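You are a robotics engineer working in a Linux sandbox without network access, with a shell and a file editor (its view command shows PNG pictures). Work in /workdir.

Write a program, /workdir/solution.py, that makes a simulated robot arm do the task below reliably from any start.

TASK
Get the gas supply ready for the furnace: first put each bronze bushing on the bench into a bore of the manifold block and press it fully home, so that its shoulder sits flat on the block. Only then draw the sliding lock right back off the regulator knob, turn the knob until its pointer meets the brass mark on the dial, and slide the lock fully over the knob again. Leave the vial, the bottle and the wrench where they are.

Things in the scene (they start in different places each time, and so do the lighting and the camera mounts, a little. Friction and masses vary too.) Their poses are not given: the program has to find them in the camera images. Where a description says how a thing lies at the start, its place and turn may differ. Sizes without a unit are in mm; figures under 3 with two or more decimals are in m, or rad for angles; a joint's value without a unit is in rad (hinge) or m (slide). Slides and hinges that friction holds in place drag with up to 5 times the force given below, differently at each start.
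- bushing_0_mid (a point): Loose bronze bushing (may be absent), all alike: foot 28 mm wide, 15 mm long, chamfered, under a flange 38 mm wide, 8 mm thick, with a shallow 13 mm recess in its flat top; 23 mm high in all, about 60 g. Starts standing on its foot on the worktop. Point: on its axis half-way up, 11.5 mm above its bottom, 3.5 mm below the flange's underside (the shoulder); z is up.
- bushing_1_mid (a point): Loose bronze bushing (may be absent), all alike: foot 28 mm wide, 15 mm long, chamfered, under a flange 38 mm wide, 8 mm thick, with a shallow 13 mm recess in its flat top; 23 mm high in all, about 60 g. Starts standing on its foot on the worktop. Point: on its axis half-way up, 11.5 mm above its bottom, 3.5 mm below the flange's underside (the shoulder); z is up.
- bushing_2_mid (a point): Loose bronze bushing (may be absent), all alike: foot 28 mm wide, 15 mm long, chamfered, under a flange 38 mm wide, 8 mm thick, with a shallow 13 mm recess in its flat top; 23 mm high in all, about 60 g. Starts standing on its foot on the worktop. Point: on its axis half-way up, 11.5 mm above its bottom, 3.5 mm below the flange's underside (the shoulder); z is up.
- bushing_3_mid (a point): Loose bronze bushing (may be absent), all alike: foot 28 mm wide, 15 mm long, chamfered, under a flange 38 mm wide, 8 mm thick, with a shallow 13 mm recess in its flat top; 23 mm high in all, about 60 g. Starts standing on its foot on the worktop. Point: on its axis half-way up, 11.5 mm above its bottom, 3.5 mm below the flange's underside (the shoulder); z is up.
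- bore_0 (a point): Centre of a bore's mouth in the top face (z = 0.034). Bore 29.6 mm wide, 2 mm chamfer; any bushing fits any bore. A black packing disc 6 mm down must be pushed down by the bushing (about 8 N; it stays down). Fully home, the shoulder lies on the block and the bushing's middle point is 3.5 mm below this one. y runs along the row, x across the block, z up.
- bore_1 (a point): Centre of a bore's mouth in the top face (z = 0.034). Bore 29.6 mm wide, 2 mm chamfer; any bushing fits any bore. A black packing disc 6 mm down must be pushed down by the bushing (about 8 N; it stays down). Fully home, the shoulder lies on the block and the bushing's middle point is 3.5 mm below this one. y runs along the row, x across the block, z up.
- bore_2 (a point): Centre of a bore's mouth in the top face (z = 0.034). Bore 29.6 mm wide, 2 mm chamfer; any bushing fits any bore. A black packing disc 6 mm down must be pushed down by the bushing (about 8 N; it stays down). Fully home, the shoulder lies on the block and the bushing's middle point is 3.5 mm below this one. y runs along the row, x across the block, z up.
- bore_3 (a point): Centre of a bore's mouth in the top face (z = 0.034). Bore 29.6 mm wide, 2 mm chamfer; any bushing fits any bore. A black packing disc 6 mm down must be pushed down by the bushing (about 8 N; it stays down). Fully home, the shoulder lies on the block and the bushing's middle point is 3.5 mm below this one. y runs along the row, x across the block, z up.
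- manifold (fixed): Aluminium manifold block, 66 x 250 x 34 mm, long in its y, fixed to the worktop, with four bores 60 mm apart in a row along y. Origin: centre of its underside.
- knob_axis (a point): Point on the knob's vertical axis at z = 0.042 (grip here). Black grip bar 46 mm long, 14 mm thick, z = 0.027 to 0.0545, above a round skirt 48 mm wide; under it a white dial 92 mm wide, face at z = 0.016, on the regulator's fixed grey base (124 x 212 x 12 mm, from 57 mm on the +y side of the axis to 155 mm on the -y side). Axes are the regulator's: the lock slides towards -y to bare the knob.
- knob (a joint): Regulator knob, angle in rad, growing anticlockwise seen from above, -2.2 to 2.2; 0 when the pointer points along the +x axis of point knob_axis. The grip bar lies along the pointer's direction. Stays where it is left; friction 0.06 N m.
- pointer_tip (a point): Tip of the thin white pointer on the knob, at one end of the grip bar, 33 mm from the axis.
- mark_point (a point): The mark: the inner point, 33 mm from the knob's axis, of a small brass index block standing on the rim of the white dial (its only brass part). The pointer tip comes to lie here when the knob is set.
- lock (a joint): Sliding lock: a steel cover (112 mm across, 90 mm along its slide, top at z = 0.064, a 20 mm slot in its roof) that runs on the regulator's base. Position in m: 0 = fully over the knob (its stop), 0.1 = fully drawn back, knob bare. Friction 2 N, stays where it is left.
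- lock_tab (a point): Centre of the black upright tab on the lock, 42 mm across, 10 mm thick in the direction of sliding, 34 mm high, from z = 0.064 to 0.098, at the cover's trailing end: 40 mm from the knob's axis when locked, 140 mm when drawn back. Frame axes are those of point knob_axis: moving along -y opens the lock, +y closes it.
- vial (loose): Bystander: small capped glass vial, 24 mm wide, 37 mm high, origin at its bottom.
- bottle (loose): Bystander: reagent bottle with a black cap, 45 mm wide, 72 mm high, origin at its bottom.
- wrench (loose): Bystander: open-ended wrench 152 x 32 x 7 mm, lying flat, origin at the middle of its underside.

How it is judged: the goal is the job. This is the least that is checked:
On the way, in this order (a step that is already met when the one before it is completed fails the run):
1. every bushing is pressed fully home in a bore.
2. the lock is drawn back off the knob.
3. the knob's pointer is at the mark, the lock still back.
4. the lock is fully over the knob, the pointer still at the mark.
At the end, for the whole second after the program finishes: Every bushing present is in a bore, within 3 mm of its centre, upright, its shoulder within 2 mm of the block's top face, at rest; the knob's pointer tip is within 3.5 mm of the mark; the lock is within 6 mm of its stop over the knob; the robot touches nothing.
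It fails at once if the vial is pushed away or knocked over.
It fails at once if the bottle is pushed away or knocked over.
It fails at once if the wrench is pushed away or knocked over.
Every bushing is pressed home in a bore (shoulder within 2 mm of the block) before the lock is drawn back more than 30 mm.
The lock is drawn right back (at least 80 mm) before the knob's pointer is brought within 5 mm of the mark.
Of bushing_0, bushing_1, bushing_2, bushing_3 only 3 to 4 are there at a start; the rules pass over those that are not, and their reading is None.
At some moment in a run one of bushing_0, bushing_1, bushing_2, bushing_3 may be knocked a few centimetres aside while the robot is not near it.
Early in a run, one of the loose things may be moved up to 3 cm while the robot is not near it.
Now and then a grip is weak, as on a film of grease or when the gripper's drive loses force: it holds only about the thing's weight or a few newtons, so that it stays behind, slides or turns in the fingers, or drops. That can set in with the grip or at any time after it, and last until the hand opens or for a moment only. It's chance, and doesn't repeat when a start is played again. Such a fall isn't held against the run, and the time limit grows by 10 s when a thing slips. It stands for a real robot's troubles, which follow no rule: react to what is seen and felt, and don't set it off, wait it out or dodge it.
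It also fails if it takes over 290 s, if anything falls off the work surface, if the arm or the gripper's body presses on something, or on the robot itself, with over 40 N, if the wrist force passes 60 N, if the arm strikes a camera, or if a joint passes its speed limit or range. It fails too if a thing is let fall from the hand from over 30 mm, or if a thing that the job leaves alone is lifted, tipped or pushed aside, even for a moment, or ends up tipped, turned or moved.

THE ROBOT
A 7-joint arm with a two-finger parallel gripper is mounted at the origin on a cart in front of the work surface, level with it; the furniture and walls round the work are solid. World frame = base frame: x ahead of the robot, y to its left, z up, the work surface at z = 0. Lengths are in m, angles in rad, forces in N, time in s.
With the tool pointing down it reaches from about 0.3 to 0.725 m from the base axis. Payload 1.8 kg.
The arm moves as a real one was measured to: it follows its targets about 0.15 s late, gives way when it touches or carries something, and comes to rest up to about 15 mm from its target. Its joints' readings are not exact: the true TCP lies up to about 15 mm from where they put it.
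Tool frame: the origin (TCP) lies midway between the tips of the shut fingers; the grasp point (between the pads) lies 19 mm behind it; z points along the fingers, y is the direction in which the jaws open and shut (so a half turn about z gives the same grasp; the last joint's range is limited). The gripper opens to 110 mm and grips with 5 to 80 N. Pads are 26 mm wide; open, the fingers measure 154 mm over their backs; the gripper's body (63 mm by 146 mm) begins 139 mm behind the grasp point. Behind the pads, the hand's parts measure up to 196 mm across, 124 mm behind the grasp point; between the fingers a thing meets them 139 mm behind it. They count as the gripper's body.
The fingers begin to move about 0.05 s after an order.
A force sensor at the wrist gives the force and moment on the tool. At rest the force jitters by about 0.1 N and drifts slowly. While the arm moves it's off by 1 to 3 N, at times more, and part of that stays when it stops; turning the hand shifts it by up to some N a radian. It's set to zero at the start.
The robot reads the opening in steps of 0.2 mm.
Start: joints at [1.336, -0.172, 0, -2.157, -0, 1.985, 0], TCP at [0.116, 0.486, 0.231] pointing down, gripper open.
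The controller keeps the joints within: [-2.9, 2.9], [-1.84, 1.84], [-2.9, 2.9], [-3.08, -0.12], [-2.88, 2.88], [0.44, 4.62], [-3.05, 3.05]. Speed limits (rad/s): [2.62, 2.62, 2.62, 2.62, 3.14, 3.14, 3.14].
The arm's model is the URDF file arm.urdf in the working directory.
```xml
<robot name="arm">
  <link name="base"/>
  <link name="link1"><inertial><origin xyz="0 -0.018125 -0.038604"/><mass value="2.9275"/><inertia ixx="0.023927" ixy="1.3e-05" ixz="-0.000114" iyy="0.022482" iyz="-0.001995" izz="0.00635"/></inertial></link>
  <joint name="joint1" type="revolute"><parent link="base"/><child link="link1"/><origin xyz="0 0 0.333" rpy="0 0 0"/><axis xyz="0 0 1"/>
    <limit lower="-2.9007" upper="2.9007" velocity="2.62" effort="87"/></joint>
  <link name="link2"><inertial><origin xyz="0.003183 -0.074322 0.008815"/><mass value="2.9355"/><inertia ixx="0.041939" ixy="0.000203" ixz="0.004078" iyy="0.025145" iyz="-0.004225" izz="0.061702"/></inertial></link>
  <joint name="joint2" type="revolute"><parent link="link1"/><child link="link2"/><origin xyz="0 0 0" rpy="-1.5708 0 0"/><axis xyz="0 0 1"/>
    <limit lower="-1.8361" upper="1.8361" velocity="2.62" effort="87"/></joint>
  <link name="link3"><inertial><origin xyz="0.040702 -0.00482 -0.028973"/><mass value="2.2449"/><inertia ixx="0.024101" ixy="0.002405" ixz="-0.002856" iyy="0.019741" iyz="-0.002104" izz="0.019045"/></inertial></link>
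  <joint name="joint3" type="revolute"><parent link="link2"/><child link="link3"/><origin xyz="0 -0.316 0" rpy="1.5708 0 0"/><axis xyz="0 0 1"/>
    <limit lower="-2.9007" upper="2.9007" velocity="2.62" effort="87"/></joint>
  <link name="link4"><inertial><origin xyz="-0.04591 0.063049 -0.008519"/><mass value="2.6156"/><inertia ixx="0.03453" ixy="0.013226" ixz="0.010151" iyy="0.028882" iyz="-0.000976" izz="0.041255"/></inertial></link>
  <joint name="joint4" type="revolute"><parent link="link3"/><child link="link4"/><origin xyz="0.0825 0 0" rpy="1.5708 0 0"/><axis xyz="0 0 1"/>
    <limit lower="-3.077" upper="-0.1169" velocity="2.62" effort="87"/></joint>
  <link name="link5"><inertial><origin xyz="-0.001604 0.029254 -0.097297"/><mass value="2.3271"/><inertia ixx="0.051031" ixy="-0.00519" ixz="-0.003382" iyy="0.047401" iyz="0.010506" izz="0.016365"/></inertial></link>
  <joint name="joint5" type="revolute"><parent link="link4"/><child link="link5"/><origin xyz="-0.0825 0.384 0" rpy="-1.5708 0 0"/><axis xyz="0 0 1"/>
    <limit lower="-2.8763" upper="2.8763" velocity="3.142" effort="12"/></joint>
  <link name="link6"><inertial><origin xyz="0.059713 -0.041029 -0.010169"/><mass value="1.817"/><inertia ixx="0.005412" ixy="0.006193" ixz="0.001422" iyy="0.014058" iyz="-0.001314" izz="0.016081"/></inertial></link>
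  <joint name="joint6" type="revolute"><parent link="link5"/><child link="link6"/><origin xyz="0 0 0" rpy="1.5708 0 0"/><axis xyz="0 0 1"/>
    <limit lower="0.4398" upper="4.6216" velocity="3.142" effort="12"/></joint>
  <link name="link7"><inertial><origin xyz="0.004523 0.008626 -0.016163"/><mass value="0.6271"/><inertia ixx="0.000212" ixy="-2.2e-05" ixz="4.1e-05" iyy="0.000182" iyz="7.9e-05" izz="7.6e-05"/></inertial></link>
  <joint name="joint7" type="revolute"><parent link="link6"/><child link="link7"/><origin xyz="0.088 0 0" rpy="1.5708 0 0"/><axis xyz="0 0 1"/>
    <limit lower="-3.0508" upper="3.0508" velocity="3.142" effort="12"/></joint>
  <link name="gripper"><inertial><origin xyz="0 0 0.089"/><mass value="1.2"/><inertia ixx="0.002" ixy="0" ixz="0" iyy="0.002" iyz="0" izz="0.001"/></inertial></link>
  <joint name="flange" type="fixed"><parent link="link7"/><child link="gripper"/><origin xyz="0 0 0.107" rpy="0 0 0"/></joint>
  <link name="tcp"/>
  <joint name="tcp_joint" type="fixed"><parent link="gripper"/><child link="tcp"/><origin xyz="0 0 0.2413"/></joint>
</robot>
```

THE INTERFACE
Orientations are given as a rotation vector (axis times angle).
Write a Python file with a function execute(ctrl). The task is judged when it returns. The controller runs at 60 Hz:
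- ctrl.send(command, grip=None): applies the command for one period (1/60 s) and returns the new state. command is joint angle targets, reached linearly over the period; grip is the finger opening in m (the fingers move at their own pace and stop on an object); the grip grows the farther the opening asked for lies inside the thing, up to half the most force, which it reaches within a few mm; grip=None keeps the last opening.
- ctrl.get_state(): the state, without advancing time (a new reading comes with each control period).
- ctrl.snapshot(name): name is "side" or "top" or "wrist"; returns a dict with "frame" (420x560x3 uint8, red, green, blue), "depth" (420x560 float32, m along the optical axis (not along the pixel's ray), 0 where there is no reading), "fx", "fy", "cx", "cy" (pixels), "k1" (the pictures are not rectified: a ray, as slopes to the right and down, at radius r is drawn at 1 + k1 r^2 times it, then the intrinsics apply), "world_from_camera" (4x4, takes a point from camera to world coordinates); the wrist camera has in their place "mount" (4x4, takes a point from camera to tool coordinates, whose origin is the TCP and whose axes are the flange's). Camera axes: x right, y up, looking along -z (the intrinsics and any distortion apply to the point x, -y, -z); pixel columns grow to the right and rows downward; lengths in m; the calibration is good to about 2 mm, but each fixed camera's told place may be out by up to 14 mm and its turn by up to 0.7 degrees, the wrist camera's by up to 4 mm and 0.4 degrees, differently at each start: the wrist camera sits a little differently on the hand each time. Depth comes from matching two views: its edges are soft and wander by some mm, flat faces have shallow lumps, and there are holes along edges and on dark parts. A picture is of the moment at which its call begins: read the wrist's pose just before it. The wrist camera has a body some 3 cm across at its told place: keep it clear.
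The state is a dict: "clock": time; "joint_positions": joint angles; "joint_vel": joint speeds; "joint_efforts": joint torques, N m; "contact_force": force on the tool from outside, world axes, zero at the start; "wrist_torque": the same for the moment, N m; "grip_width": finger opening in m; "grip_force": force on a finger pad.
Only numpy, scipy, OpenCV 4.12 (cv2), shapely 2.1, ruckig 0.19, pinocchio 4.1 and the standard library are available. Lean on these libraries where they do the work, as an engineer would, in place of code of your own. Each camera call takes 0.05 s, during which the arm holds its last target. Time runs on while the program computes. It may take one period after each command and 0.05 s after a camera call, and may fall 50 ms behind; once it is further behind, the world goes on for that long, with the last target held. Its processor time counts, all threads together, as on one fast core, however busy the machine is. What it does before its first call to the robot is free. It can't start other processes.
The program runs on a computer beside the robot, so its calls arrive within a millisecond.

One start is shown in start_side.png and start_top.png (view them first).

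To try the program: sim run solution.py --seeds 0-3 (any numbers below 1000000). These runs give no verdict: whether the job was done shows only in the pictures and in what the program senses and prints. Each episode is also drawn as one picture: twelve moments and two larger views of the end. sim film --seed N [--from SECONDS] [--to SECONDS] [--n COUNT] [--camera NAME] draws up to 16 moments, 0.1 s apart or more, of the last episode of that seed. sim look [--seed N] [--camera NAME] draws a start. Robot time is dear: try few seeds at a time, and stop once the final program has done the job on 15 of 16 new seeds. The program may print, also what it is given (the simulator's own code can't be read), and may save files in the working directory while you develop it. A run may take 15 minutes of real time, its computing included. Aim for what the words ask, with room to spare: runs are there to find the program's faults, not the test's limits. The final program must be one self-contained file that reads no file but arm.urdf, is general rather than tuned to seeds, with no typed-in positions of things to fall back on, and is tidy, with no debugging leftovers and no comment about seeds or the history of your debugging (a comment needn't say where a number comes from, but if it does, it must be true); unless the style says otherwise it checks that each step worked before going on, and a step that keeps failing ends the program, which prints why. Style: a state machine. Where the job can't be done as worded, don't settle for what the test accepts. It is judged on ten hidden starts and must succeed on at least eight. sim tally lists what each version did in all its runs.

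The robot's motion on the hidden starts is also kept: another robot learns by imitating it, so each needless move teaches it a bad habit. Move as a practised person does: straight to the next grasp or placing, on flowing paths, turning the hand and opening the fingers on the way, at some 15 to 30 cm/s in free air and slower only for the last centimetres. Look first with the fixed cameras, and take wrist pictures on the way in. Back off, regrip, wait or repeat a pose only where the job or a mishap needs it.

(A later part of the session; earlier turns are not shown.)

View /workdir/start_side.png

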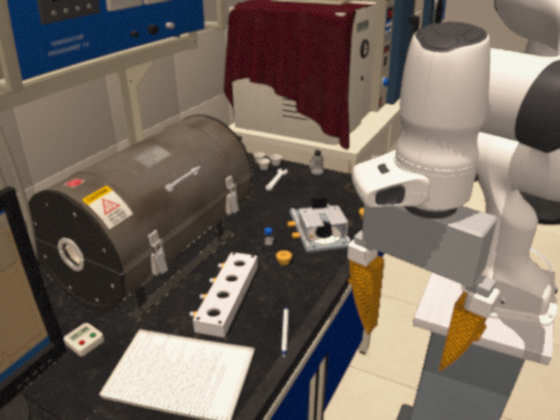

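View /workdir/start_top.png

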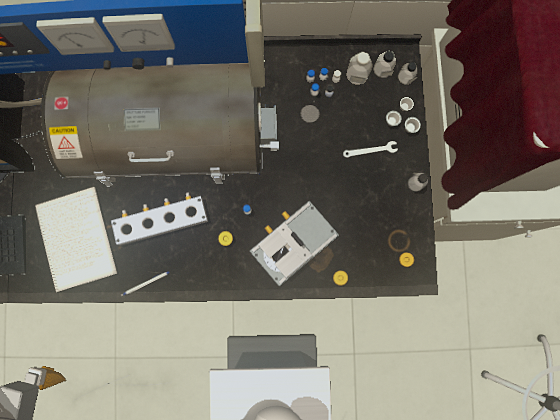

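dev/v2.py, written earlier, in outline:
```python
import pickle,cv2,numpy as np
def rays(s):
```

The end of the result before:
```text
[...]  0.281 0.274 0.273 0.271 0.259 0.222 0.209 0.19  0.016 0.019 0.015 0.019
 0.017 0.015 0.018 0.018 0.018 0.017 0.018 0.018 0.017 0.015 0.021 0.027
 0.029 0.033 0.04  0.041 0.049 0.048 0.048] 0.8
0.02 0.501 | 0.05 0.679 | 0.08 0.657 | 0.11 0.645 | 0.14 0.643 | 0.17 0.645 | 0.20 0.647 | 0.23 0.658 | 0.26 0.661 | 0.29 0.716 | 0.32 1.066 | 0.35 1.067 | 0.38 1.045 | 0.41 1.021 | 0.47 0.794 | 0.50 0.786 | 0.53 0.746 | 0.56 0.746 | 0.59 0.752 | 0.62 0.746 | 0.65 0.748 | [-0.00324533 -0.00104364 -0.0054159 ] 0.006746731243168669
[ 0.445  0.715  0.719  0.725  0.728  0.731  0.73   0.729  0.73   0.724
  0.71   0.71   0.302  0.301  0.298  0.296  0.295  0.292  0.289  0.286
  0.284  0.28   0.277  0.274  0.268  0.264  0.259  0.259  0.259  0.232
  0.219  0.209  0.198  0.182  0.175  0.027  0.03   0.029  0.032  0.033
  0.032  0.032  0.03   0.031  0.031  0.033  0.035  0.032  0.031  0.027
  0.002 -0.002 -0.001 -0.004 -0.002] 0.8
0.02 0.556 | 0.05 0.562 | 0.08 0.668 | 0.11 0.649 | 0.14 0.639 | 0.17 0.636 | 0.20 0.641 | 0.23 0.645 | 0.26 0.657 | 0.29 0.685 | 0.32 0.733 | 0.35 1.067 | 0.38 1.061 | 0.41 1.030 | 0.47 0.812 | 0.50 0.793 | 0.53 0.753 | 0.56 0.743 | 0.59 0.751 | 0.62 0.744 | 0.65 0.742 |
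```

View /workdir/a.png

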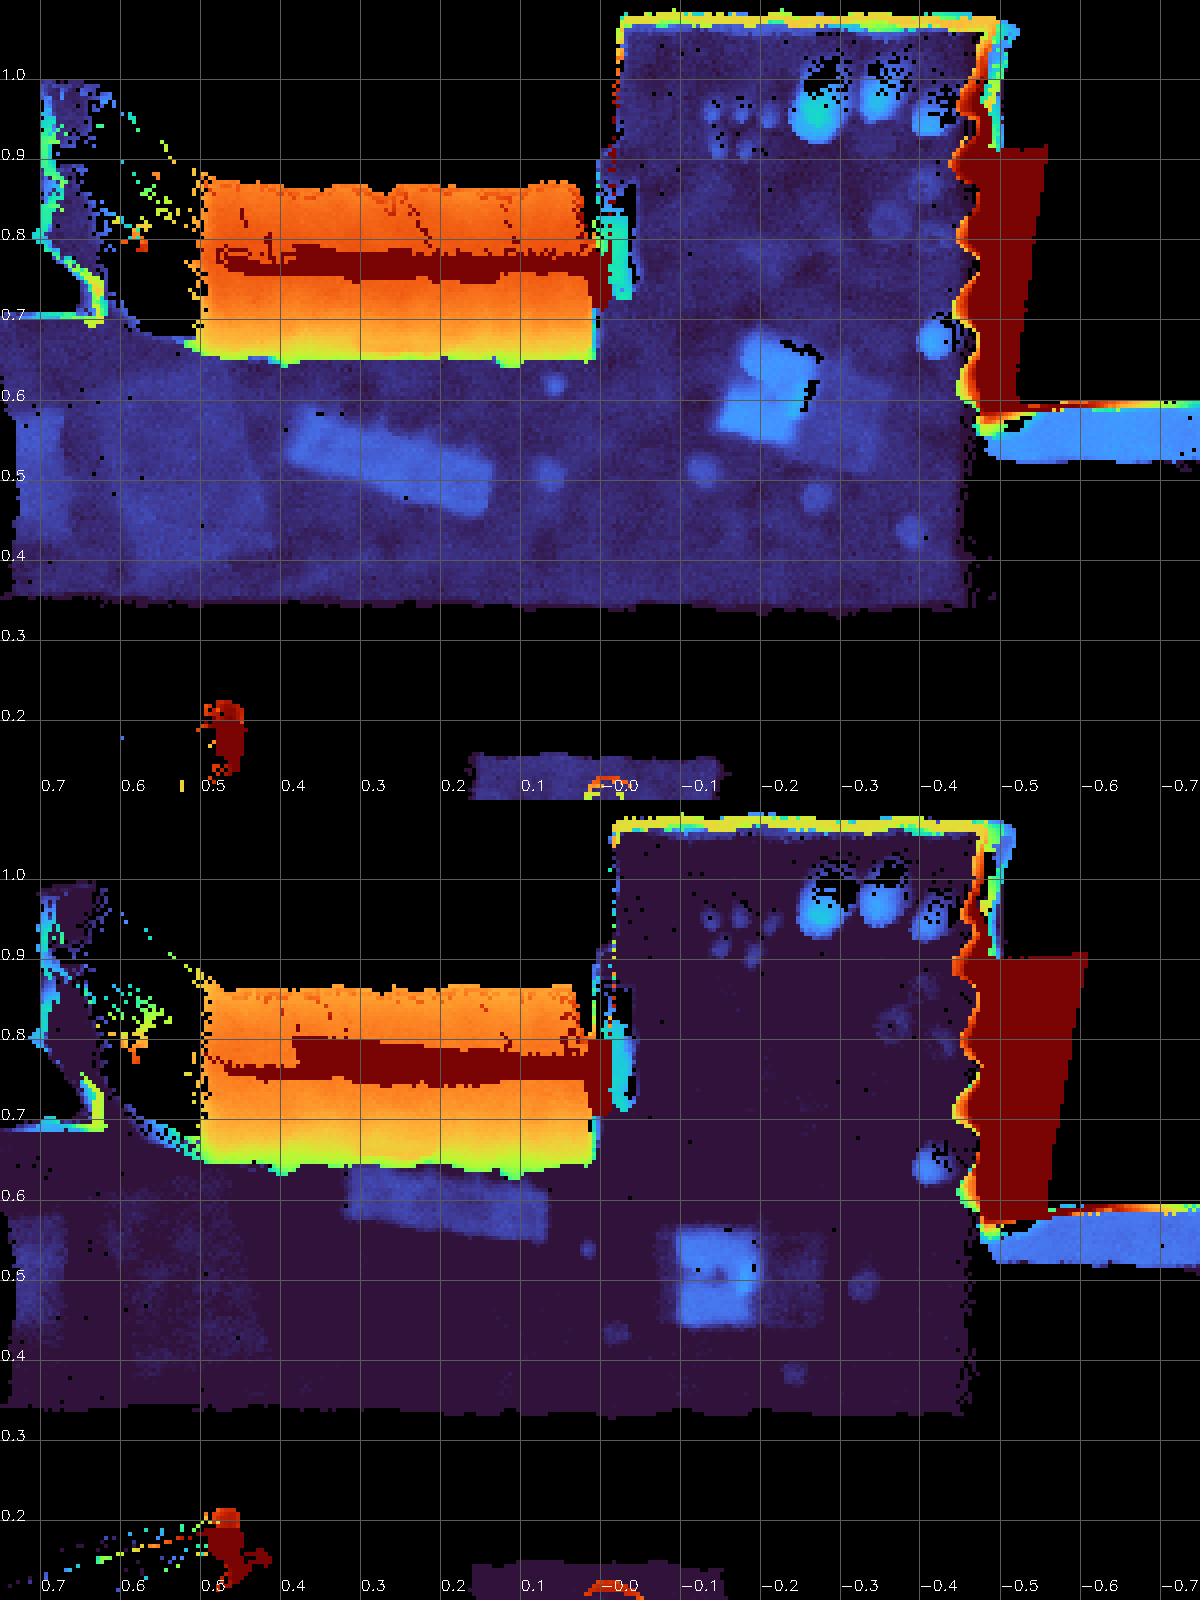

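```bash
cd /workdir; cat > dev/ex1.py <<'E'
import numpy as np, pickle, pinocchio as pin
from scipy.spatial.transform import Rotation as Ro
M=pin.buildModelFromUrdf('arm.urdf');D=M.createData();F=M.getFrameId('tcp')
def fk(q):
    pin.framesForwardKinematics(M,D,q);return D.oMf[F].homogeneous.copy()
def ori(yaw,tilt): return Ro.from_euler('ZYX',[yaw,-tilt,np.pi]).as_matrix()
def ik(p,R,q):
    q=q.copy()
    for _ in range(4):
        T=fk(q);e=np.r_[p-T[:3,3],pin.log3(R@T[:3,:3].T)]
        J=pin.computeFrameJacobian(M,D,q,F,pin.LOCAL_WORLD_ALIGNED)
        q+=np.linalg.solve(np.vstack([J,np.eye(7)[2]]),np.r_[e,-q[2]])
    return q
def execute(ctrl):
    s=ctrl.get_state();q=s['joint_positions'].copy();T=fk(q)
    cur=np.r_[T[:3,3],np.arctan2(T[1,0],T[0,0]),0];log=[];pics=[]
    def send(g=None):
        nonlocal q,s
        q=ik(cur[:3],ori(*cur[3:]),q);s=ctrl.send(q,g);log.append((q.copy(),s))
    def snap(tag,n='wrist'): pics.append((tag,ctrl.get_state(),ctrl.snapshot(n)))
    def go(t,dur,g=None,wait=.7,mid=None):
        nonlocal cur
        a=cur.copy();n=int(dur*60)
        for i in range(1,n+1):
            u=i/n;cur=a+(np.array(t)-a)*(10*u**3-15*u**4+6*u**5);send(g)
            if mid and i==n//2:snap(mid)
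        for i in range(int(wait*60)):send(g)
    def touch(tag,f=15):
        nonlocal cur
        f0=s['contact_force'][2]
        for i in range(400):
            cur[2]-=.02/60;send()
            if s['contact_force'][2]-f0>f:break
        for i in range(20):send()
        print(tag,s['clock'],cur,fk(s['joint_positions'])[:3,3],s['contact_force']);snap(tag);snap(tag+'side','side')
    snap('start')
    go([.48,.26,.16,0,.26],2.2,.06,mid='mv');snap('man_hi')
    go([.50,.22,.08,0,.26],1,.038);snap('man_lo');snap('s','side')
    go([.50,.22,.08,0,0],1,.038);snap('man_lo_v')
    go([.50,.065,.10,0,.26],1.2,.06,mid='mv2');snap('bush')
    go([.42,.05,.03,0,0],1.2,0.0);snap('shut');touch('t0')
    go([.42,.05,.03,0,.3],1);touch('t.3')
    go([.42,.05,.03,0,-.3],1.3);touch('t-.3')
    go([.42,.05,.15,0,0],1,.05,wait=0)
    go([.58,-.2,.15,-.3,0.],1.5);snap('reg')
    go([.58,-.24,.13,-.3,.26],1.);snap('reg2')
    pickle.dump((log,pics),open('data/ex1.pkl','wb'))
E
sim run dev/ex1.py --seeds 0; ls pics
cat > dev/v3.py <<'E'
import pickle,cv2,numpy as np
log,pics=pickle.load(open('data/ex1.pkl','rb'))
ims=[cv2.putText(p[2]['frame'][...,::-1].copy(),p[0],(5,20),0,.7,(0,255,0),2) for p in pics]
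while len(ims)%3:ims.append(ims[0]*0)
cv2.imwrite('a.png',np.vstack([np.hstack(ims[i:i+3]) for i in range(0,len(ims),3)]))
E
python3 dev/v3.py
```

View /workdir/a.png

```text
seed 0: ran (27.48 s)
  peaks (forces smoothed over 0.04 s; joint_speed as a share of its limit): {'wrist_N': 23.23, 'joint_speed': 0.66}
  printed:
    t0 12.8167 [ 0.42        0.05       -0.00866667  0.          0.        ] [0.41339253 0.04780691 0.0052217 ] [-3.46318407 -1.69639812 17.47525441]
    t.3 16.6 [ 0.42   0.05  -0.003  0.     0.3  ] [0.41418782 0.04807865 0.00728411] [-8.11690013  0.08927648 18.16696187]
    t-.3 21.0833 [ 0.42   0.05  -0.011  0.    -0.3  ] [0.41372775 0.04636877 0.00598912] [ 0.18242451 -1.60587945 16.99005623]
seed 0 drawn, picture: /workdir/pics/film_9_0.png
1 run
film_9_0.png
```

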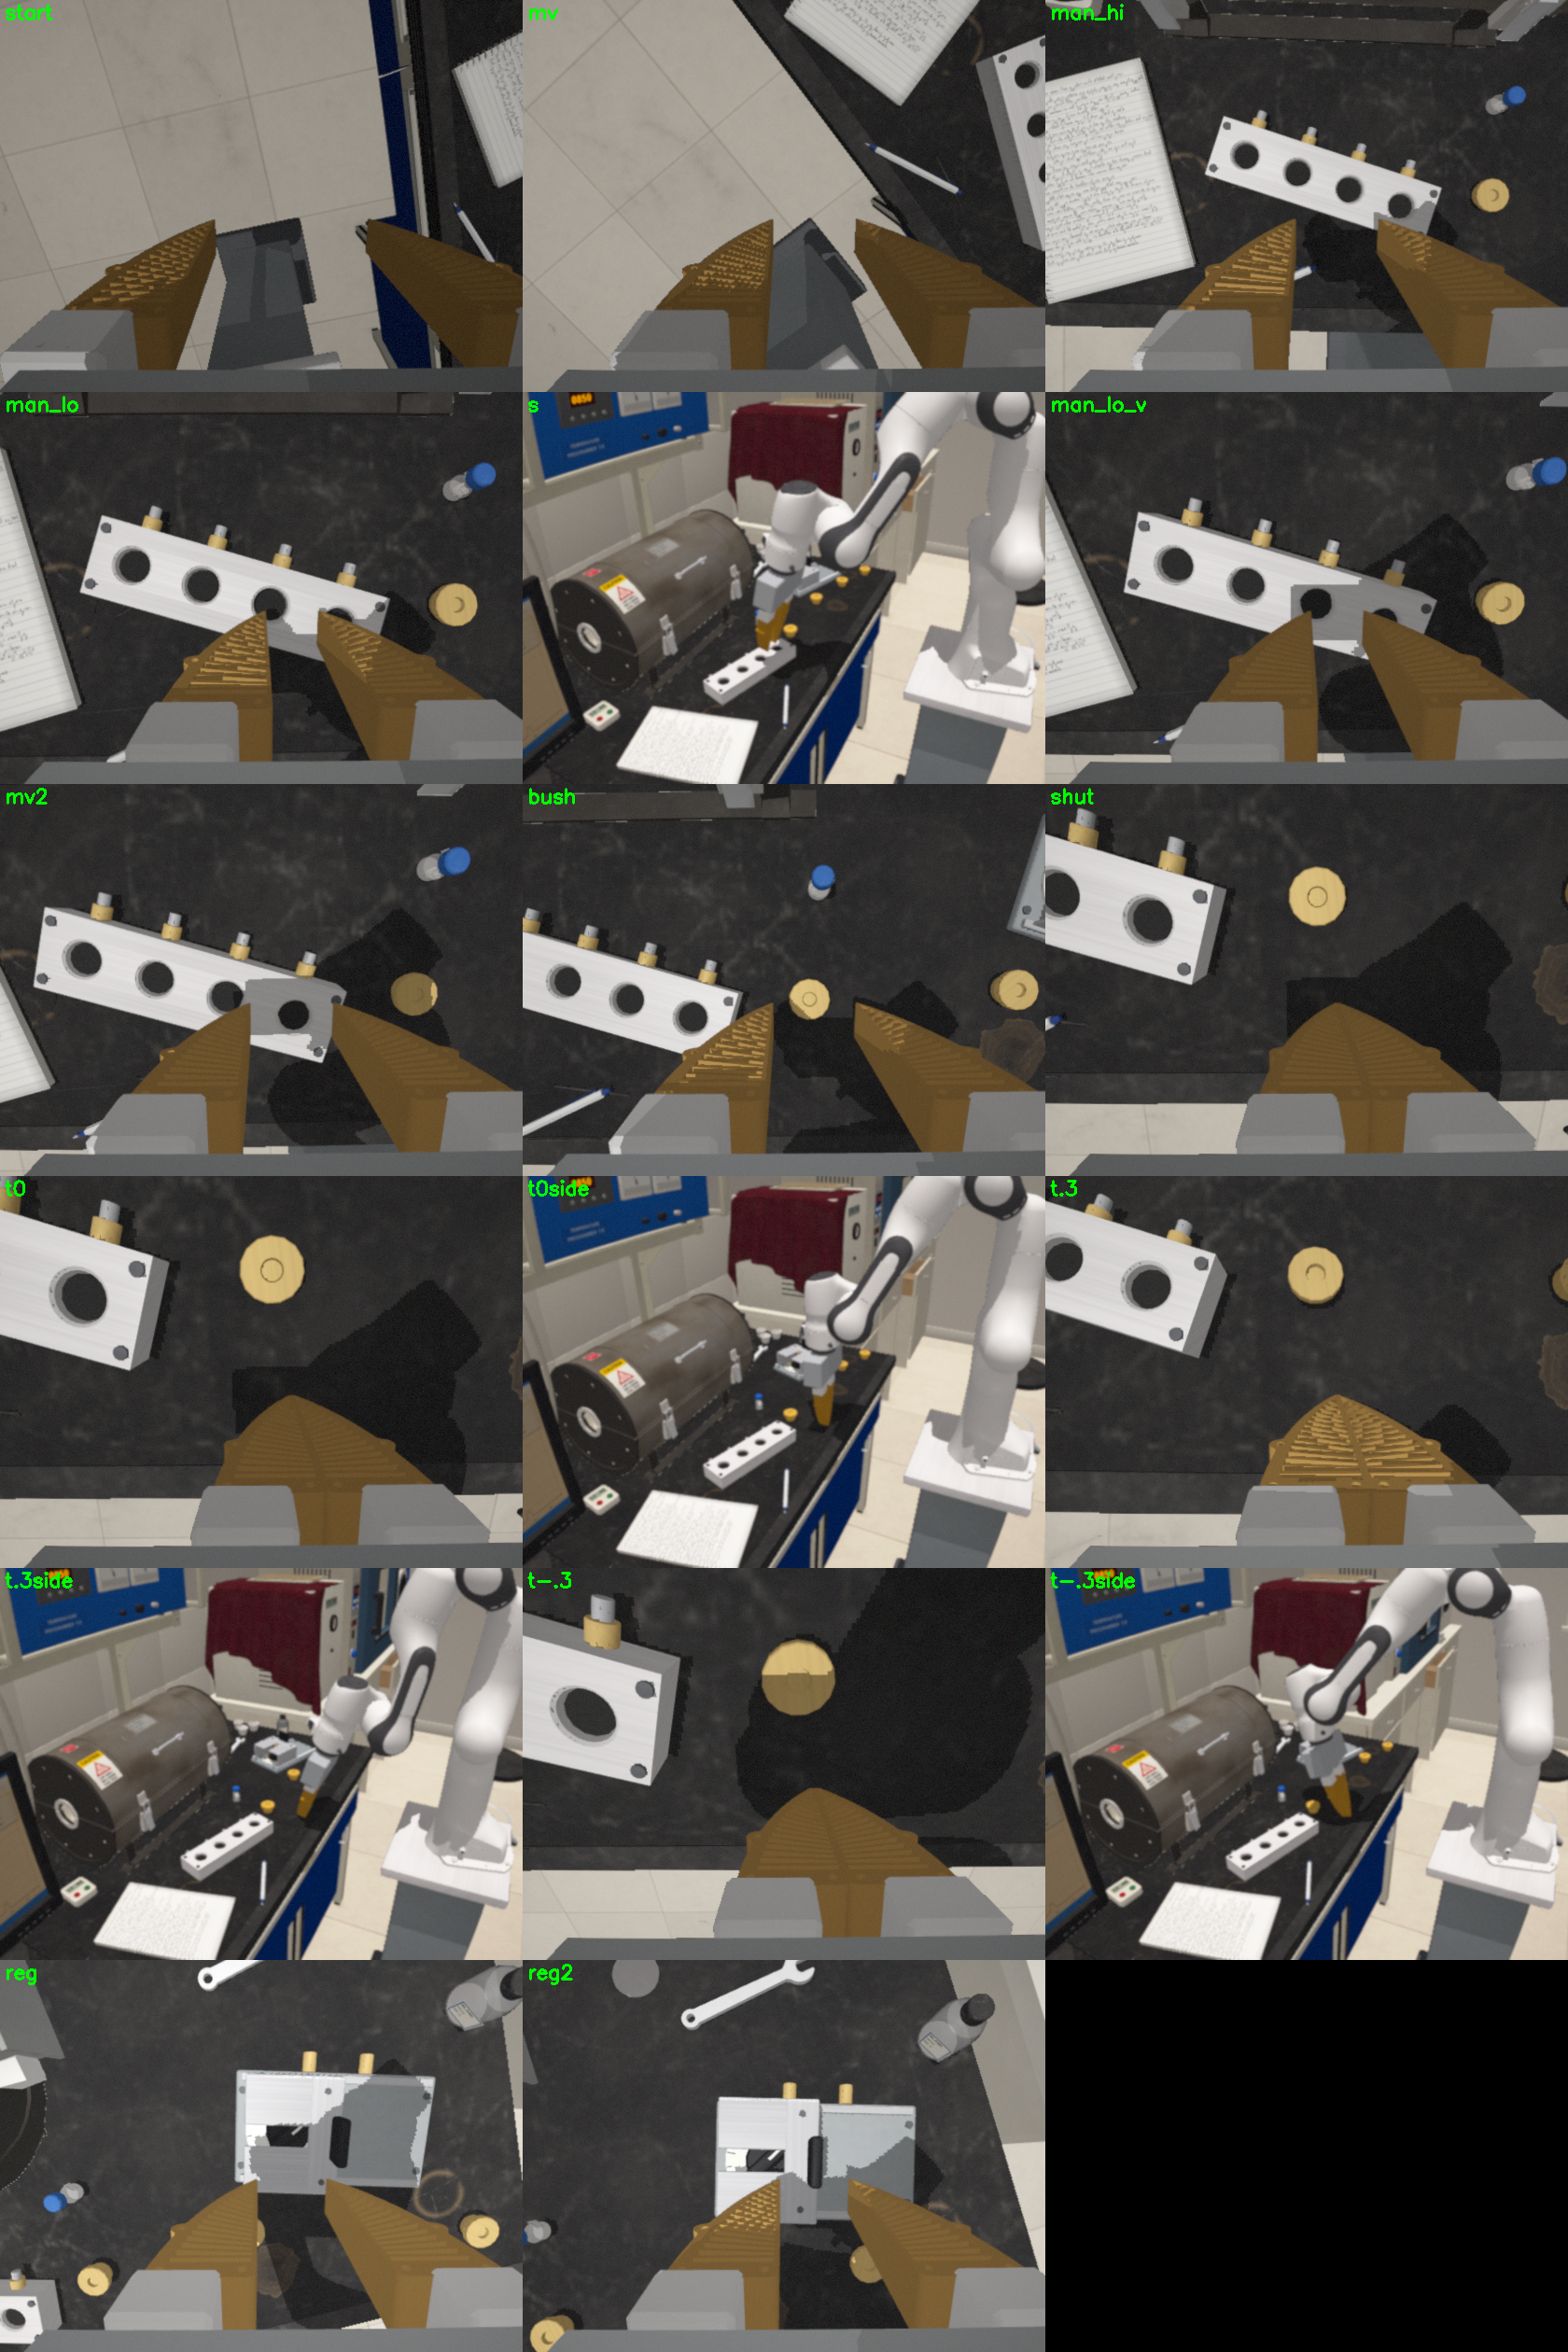

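```bash
cd /workdir; cat > dev/plot.py <<'E'
import cv2,numpy as np
def plot(rows,t,fn,w=1700,h=200):
    ims=[]
    for name,Y in rows:
        Y=np.asarray(Y,float).reshape(len(t),-1);im=np.full((h,w,3),255,np.uint8);lo,hi=np.nanmin(Y),np.nanmax(Y);hi+=1e-9
        X=((t-t[0])/(t[-1]-t[0])*(w-1))
        for s in np.arange(np.ceil(t[0]),t[-1],1 if t[-1]-t[0]<40 else 5):
            x=int((s-t[0])/(t[-1]-t[0])*w);cv2.line(im,(x,0),(x,h),(220,220,220));cv2.putText(im,'%d'%s,(x,h-3),0,.4,(0,0,0))
        y0=int((hi)/(hi-lo)*(h-1));cv2.line(im,(0,y0),(w,y0),(150,150,150))
        for k in range(Y.shape[1]):
            cv2.polylines(im,[np.c_[X,(hi-Y[:,k])/(hi-lo)*(h-1)].astype(np.int32)],False,[(0,0,255),(0,160,0),(255,0,0),(0,0,0),(200,0,200),(0,160,200),(160,160,0)][k%7],1,cv2.LINE_AA)
        cv2.putText(im,'%s [%.4g, %.4g]'%(name,lo,hi),(5,15),0,.5,(0,0,0));im[-1]=0;ims.append(im)
    cv2.imwrite(fn,np.vstack(ims))
E
cat > dev/v4.py <<'E'
import pickle,cv2,numpy as np,sys
sys.path.insert(0,'dev')
from ex1 import *;from plot import plot;from v2 import cloud
np.set_printoptions(precision=4,suppress=True,linewidth=160)
log,pics=pickle.load(open('data/ex1.pkl','rb'))
t=np.array([s['clock'] for _,s in log]);qc=np.array([q for q,_ in log]);q=np.array([s['joint_positions'] for _,s in log]);v=np.array([s['joint_vel'] for _,s in log]);tau=np.array([s['joint_efforts'] for _,s in log]);Fo=np.array([s['contact_force'] for _,s in log])
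g=np.array([pin.computeGeneralizedGravity(M,D,x).copy() for x in q])
pc=np.array([fk(x)[:3,3] for x in qc]);p=np.array([fk(x)[:3,3] for x in q])
vc=np.gradient(qc,t,axis=0)
e=qc-q
for j in range(7):
    A=np.c_[e[:,j],v[:,j],vc[:,j],np.ones(len(t))];c=np.linalg.lstsq(A,(tau-g)[:,j],rcond=None)[0];print(j,c,np.std(A@c-(tau-g)[:,j]))
A=np.hstack([e,v,np.ones((len(t),1))]);print(np.linalg.lstsq(A,tau-g,rcond=None)[0].T.round(1))
ed=qc-np.array([np.interp(t+.15,t,q[:,j]) for j in range(7)]).T
plot([('perr',pc-p),('qerr',np.clip(e,-.04,.04)),('qerr del',np.clip(ed,-.04,.04)),('v',np.clip(v,-.3,.3)),('tau-g',np.clip(tau-g,-8,8)),('F',Fo),('w',[s['grip_width'] for _,s in log])],t,'a.png',h=260)
for tag,s,im in pics:
    if 'mount' not in im:continue
    T=fk(s['joint_positions'])@im['mount'];P=cloud(im,T);ok=im['depth']>0
    m=ok&(abs(P[...,2])<.015)&(P[...,0]>.37)
    if m.sum()<1000:continue
    c0=fk(s['joint_positions'])[:3,3]
    for _ in range(3):
        A=np.c_[P[m][:,:2]-c0[:2],np.ones(m.sum())];c=np.linalg.lstsq(A,P[m][:,2],rcond=None)[0];r=P[...,2]-(P[...,:2]-c0[:2])@c[:2]-c[2];m=ok&(abs(r)<.003)&(P[...,0]>.37)
    k=ok&(abs(r-.034)<.004)&(im['frame'].min(2)>150);kb=ok&(abs(r-.023)<.004)&(im['frame'][...,0]>170)&(im['frame'][...,2]<150)
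    print(tag,c,r[m].std(),np.median(r[k]),np.median(r[kb]),T[2,3])
    Q=cloud(im,im['mount']);f=ok&(im['depth']<.25)&(Q[...,2]>-.14)&(abs(Q[...,0])<.03)&(Q[...,2]<-.003)
    if tag in('shut','start','bush'):
        for z in np.arange(-.13,0,.01):
            k=f&(abs(Q[...,2]-z)<.002)
            if k.any():print('   %.3f'%z,np.percentile(Q[k][:,0],[50,90]),np.percentile(Q[k][:,1],[1,99]))
E
python3 dev/v4.py
```

View /workdir/a.png

View /workdir/pics/film_9_0.png

```text
0 [56.3625 -8.258   0.1801 -0.0154] 0.5319051585337325
1 [ 98.3566 -13.3454  -6.943   -0.4482] 0.9890207948556143
2 [58.8008 39.2866  0.     -0.3778] 0.5805479391989129
3 [24.5304 -4.0818  0.3269  0.2083] 1.0775820117486865
4 [35.0378 -3.853  -2.1017 -0.0415] 0.216438190227468
5 [23.7279 -1.9368 -1.8579  0.1203] 0.38572810127677815
6 [14.0519 -1.3713 -0.969  -0.1214] 0.14323721728947675
[[ 97.5  -6.4  55.5   8.  -19.4   1.9  -7.1 -12.6   0.4 -14.8  -0.9   2.6  -0.5   1.6   0. ]
 [ 28.8 117.2 -49.4 -67.7  -0.1  -4.2  -0.7  -2.2 -15.3  -6.    8.2   1.    1.2   0.9   0.4]
 [ 77.5  -6.8 122.5   9.8 -16.5   3.1  -6.   -7.7   0.6 -16.6  -1.2   1.4  -0.6   1.1   0.1]
 [-31.7 -79.3  27.2 116.3  12.4  23.6   5.    4.3   9.5   8.7 -15.6  -1.6  -3.3  -0.8  -0.5]
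 [ -4.2   3.  -19.4  -5.4  23.7  -3.5   1.4   1.9  -0.  -12.1   0.4  -3.2   0.3   0.1   0.2]
 [  4.5 -45.3  13.4  69.6   1.1  52.3  -0.3  -0.5   6.    2.6  -9.1   0.   -7.3  -0.2  -0.1]
 [ -9.8   0.3  -0.    1.2  13.6   0.7  22.4   2.1  -0.2  10.1  -0.1  -2.8  -0.1  -4.1  -0.2]]
start [0.0091 0.0203 0.01  ] 0.000984693083212831 0.03302776302258003 nan 0.45034527183756073
   -0.130 [0.0128 0.0137] [-0.0992  0.0681]
   -0.120 [0.0108 0.0121] [-0.0936  0.0714]
   -0.110 [0.0108 0.0118] [-0.0951  0.0797]
   -0.100 [0.0108 0.0119] [-0.093  0.088]
   -0.090 [0.0106 0.0119] [-0.0922  0.091 ]
   -0.080 [0.0108 0.0117] [-0.0949  0.0945]
   -0.070 [0.0105 0.0117] [-0.0929  0.0946]
   -0.060 [0.0101 0.0116] [-0.0882  0.0894]
   -0.050 [0.0094 0.0112] [-0.0859  0.0893]
   -0.040 [0.0091 0.0111] [-0.0901  0.0848]
   -0.030 [0.0071 0.011 ] [-0.0801  0.0786]
   -0.020 [0.0076 0.011 ] [-0.0825  0.0727]
   -0.010 [0.0035 0.0105] [-0.0746  0.0872]
mv [0.0143 0.0175 0.0096] 0.0009312787377912577 0.0337249559111005 nan 0.4245777572367968
man_hi [0.0213 0.0145 0.0106] 0.0008561164085142065 0.0338093832083364 0.02249212210037739 0.3889030266134591
man_lo [0.0214 0.0137 0.01  ] 0.0007667035778854824 0.03387852738256166 0.02269633740355921 0.3079271465314093
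man_lo_v [0.0227 0.0075 0.0097] 0.0007708548421131077 0.03384129463451411 0.0226887501636116 0.2993637835895876
mv2 [0.0225 0.0063 0.0096] 0.0007634913133722181 0.03383667286189203 0.02206252865023104 0.30004145966317847
bush [0.0217 0.0055 0.0098] 0.0007816657476598096 0.03387663469644703 0.022551442236131085 0.3279950588427507
   -0.130 [0.0129 0.0137] [-0.0692  0.0639]
   -0.120 [0.0115 0.0125] [-0.0678  0.0672]
   -0.110 [0.0112 0.012 ] [-0.0661  0.069 ]
   -0.100 [0.0111 0.0118] [-0.0666  0.0689]
   -0.090 [0.0111 0.0119] [-0.0665  0.0745]
   -0.080 [0.0109 0.0117] [-0.0666  0.0701]
   -0.070 [0.0107 0.0116] [-0.0604  0.0802]
   -0.060 [0.0106 0.0116] [-0.0617  0.0773]
   -0.050 [0.0103 0.0114] [-0.0683  0.076 ]
   -0.040 [0.0099 0.0112] [-0.057   0.0823]
   -0.030 [0.0094 0.0112] [-0.0601  0.0657]
   -0.020 [0.0083 0.0111] [-0.06    0.0628]
   -0.010 [0.0078 0.011 ] [-0.0422  0.073 ]
shut [0.0214 0.0025 0.0079] 0.0007153776923782757 0.03391497738331675 0.02270033258532125 0.2491432819661496
   -0.130 [0.0131 0.0138] [-0.0404  0.0419]
   -0.120 [0.0118 0.0126] [-0.0412  0.0475]
   -0.110 [0.0113 0.0119] [-0.0363  0.0394]
   -0.100 [0.0113 0.0118] [-0.0357  0.0432]
   -0.090 [0.0113 0.012 ] [-0.0368  0.0465]
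   -0.080 [0.0114 0.0119] [-0.0387  0.0471]
   -0.070 [0.0111 0.0119] [-0.04    0.0433]
   -0.060 [0.0111 0.0117] [-0.0413  0.0377]
   -0.050 [0.011  0.0118] [-0.0367  0.0324]
   -0.040 [0.011 0.012] [-0.0441  0.0318]
   -0.030 [0.0108 0.0117] [-0.0174  0.0266]
   -0.020 [0.0108 0.0119] [-0.0475  0.0625]
   -0.010 [0.0106 0.0283] [-0.1086  0.0733]
t0 [0.0213 0.0023 0.0074] 0.0006950814848389125 0.03395372070160428 0.022759449414598974 0.22499692715939076
t.3 [0.0186 0.01   0.0075] 0.0006833657939226406 0.03392112536121927 0.02276531556536434 0.2400997552800699
t-.3 [ 0.0218 -0.0046  0.0065] 0.0006883425856033827 0.0339105640199856 0.022603817912351498 0.19304501875169638
reg [ 0.0184 -0.0118  0.0108] 0.000832997731143717 0.03360262955014563 0.02245526638425855 0.3689233614496985
reg2 [ 0.0194 -0.0091  0.0113] 0.0008033316095906563 0.03380570104592828 0.02268592092118851 0.356890705061049
numpy/_core/fromnumeric.py:3860: RuntimeWarning: Mean of empty slice.
  return _methods._mean(a, axis=axis, dtype=dtype,
numpy/_core/_methods.py:144: RuntimeWarning: invalid value encountered in scalar divide
  ret = ret.dtype.type(ret / rcount)
```

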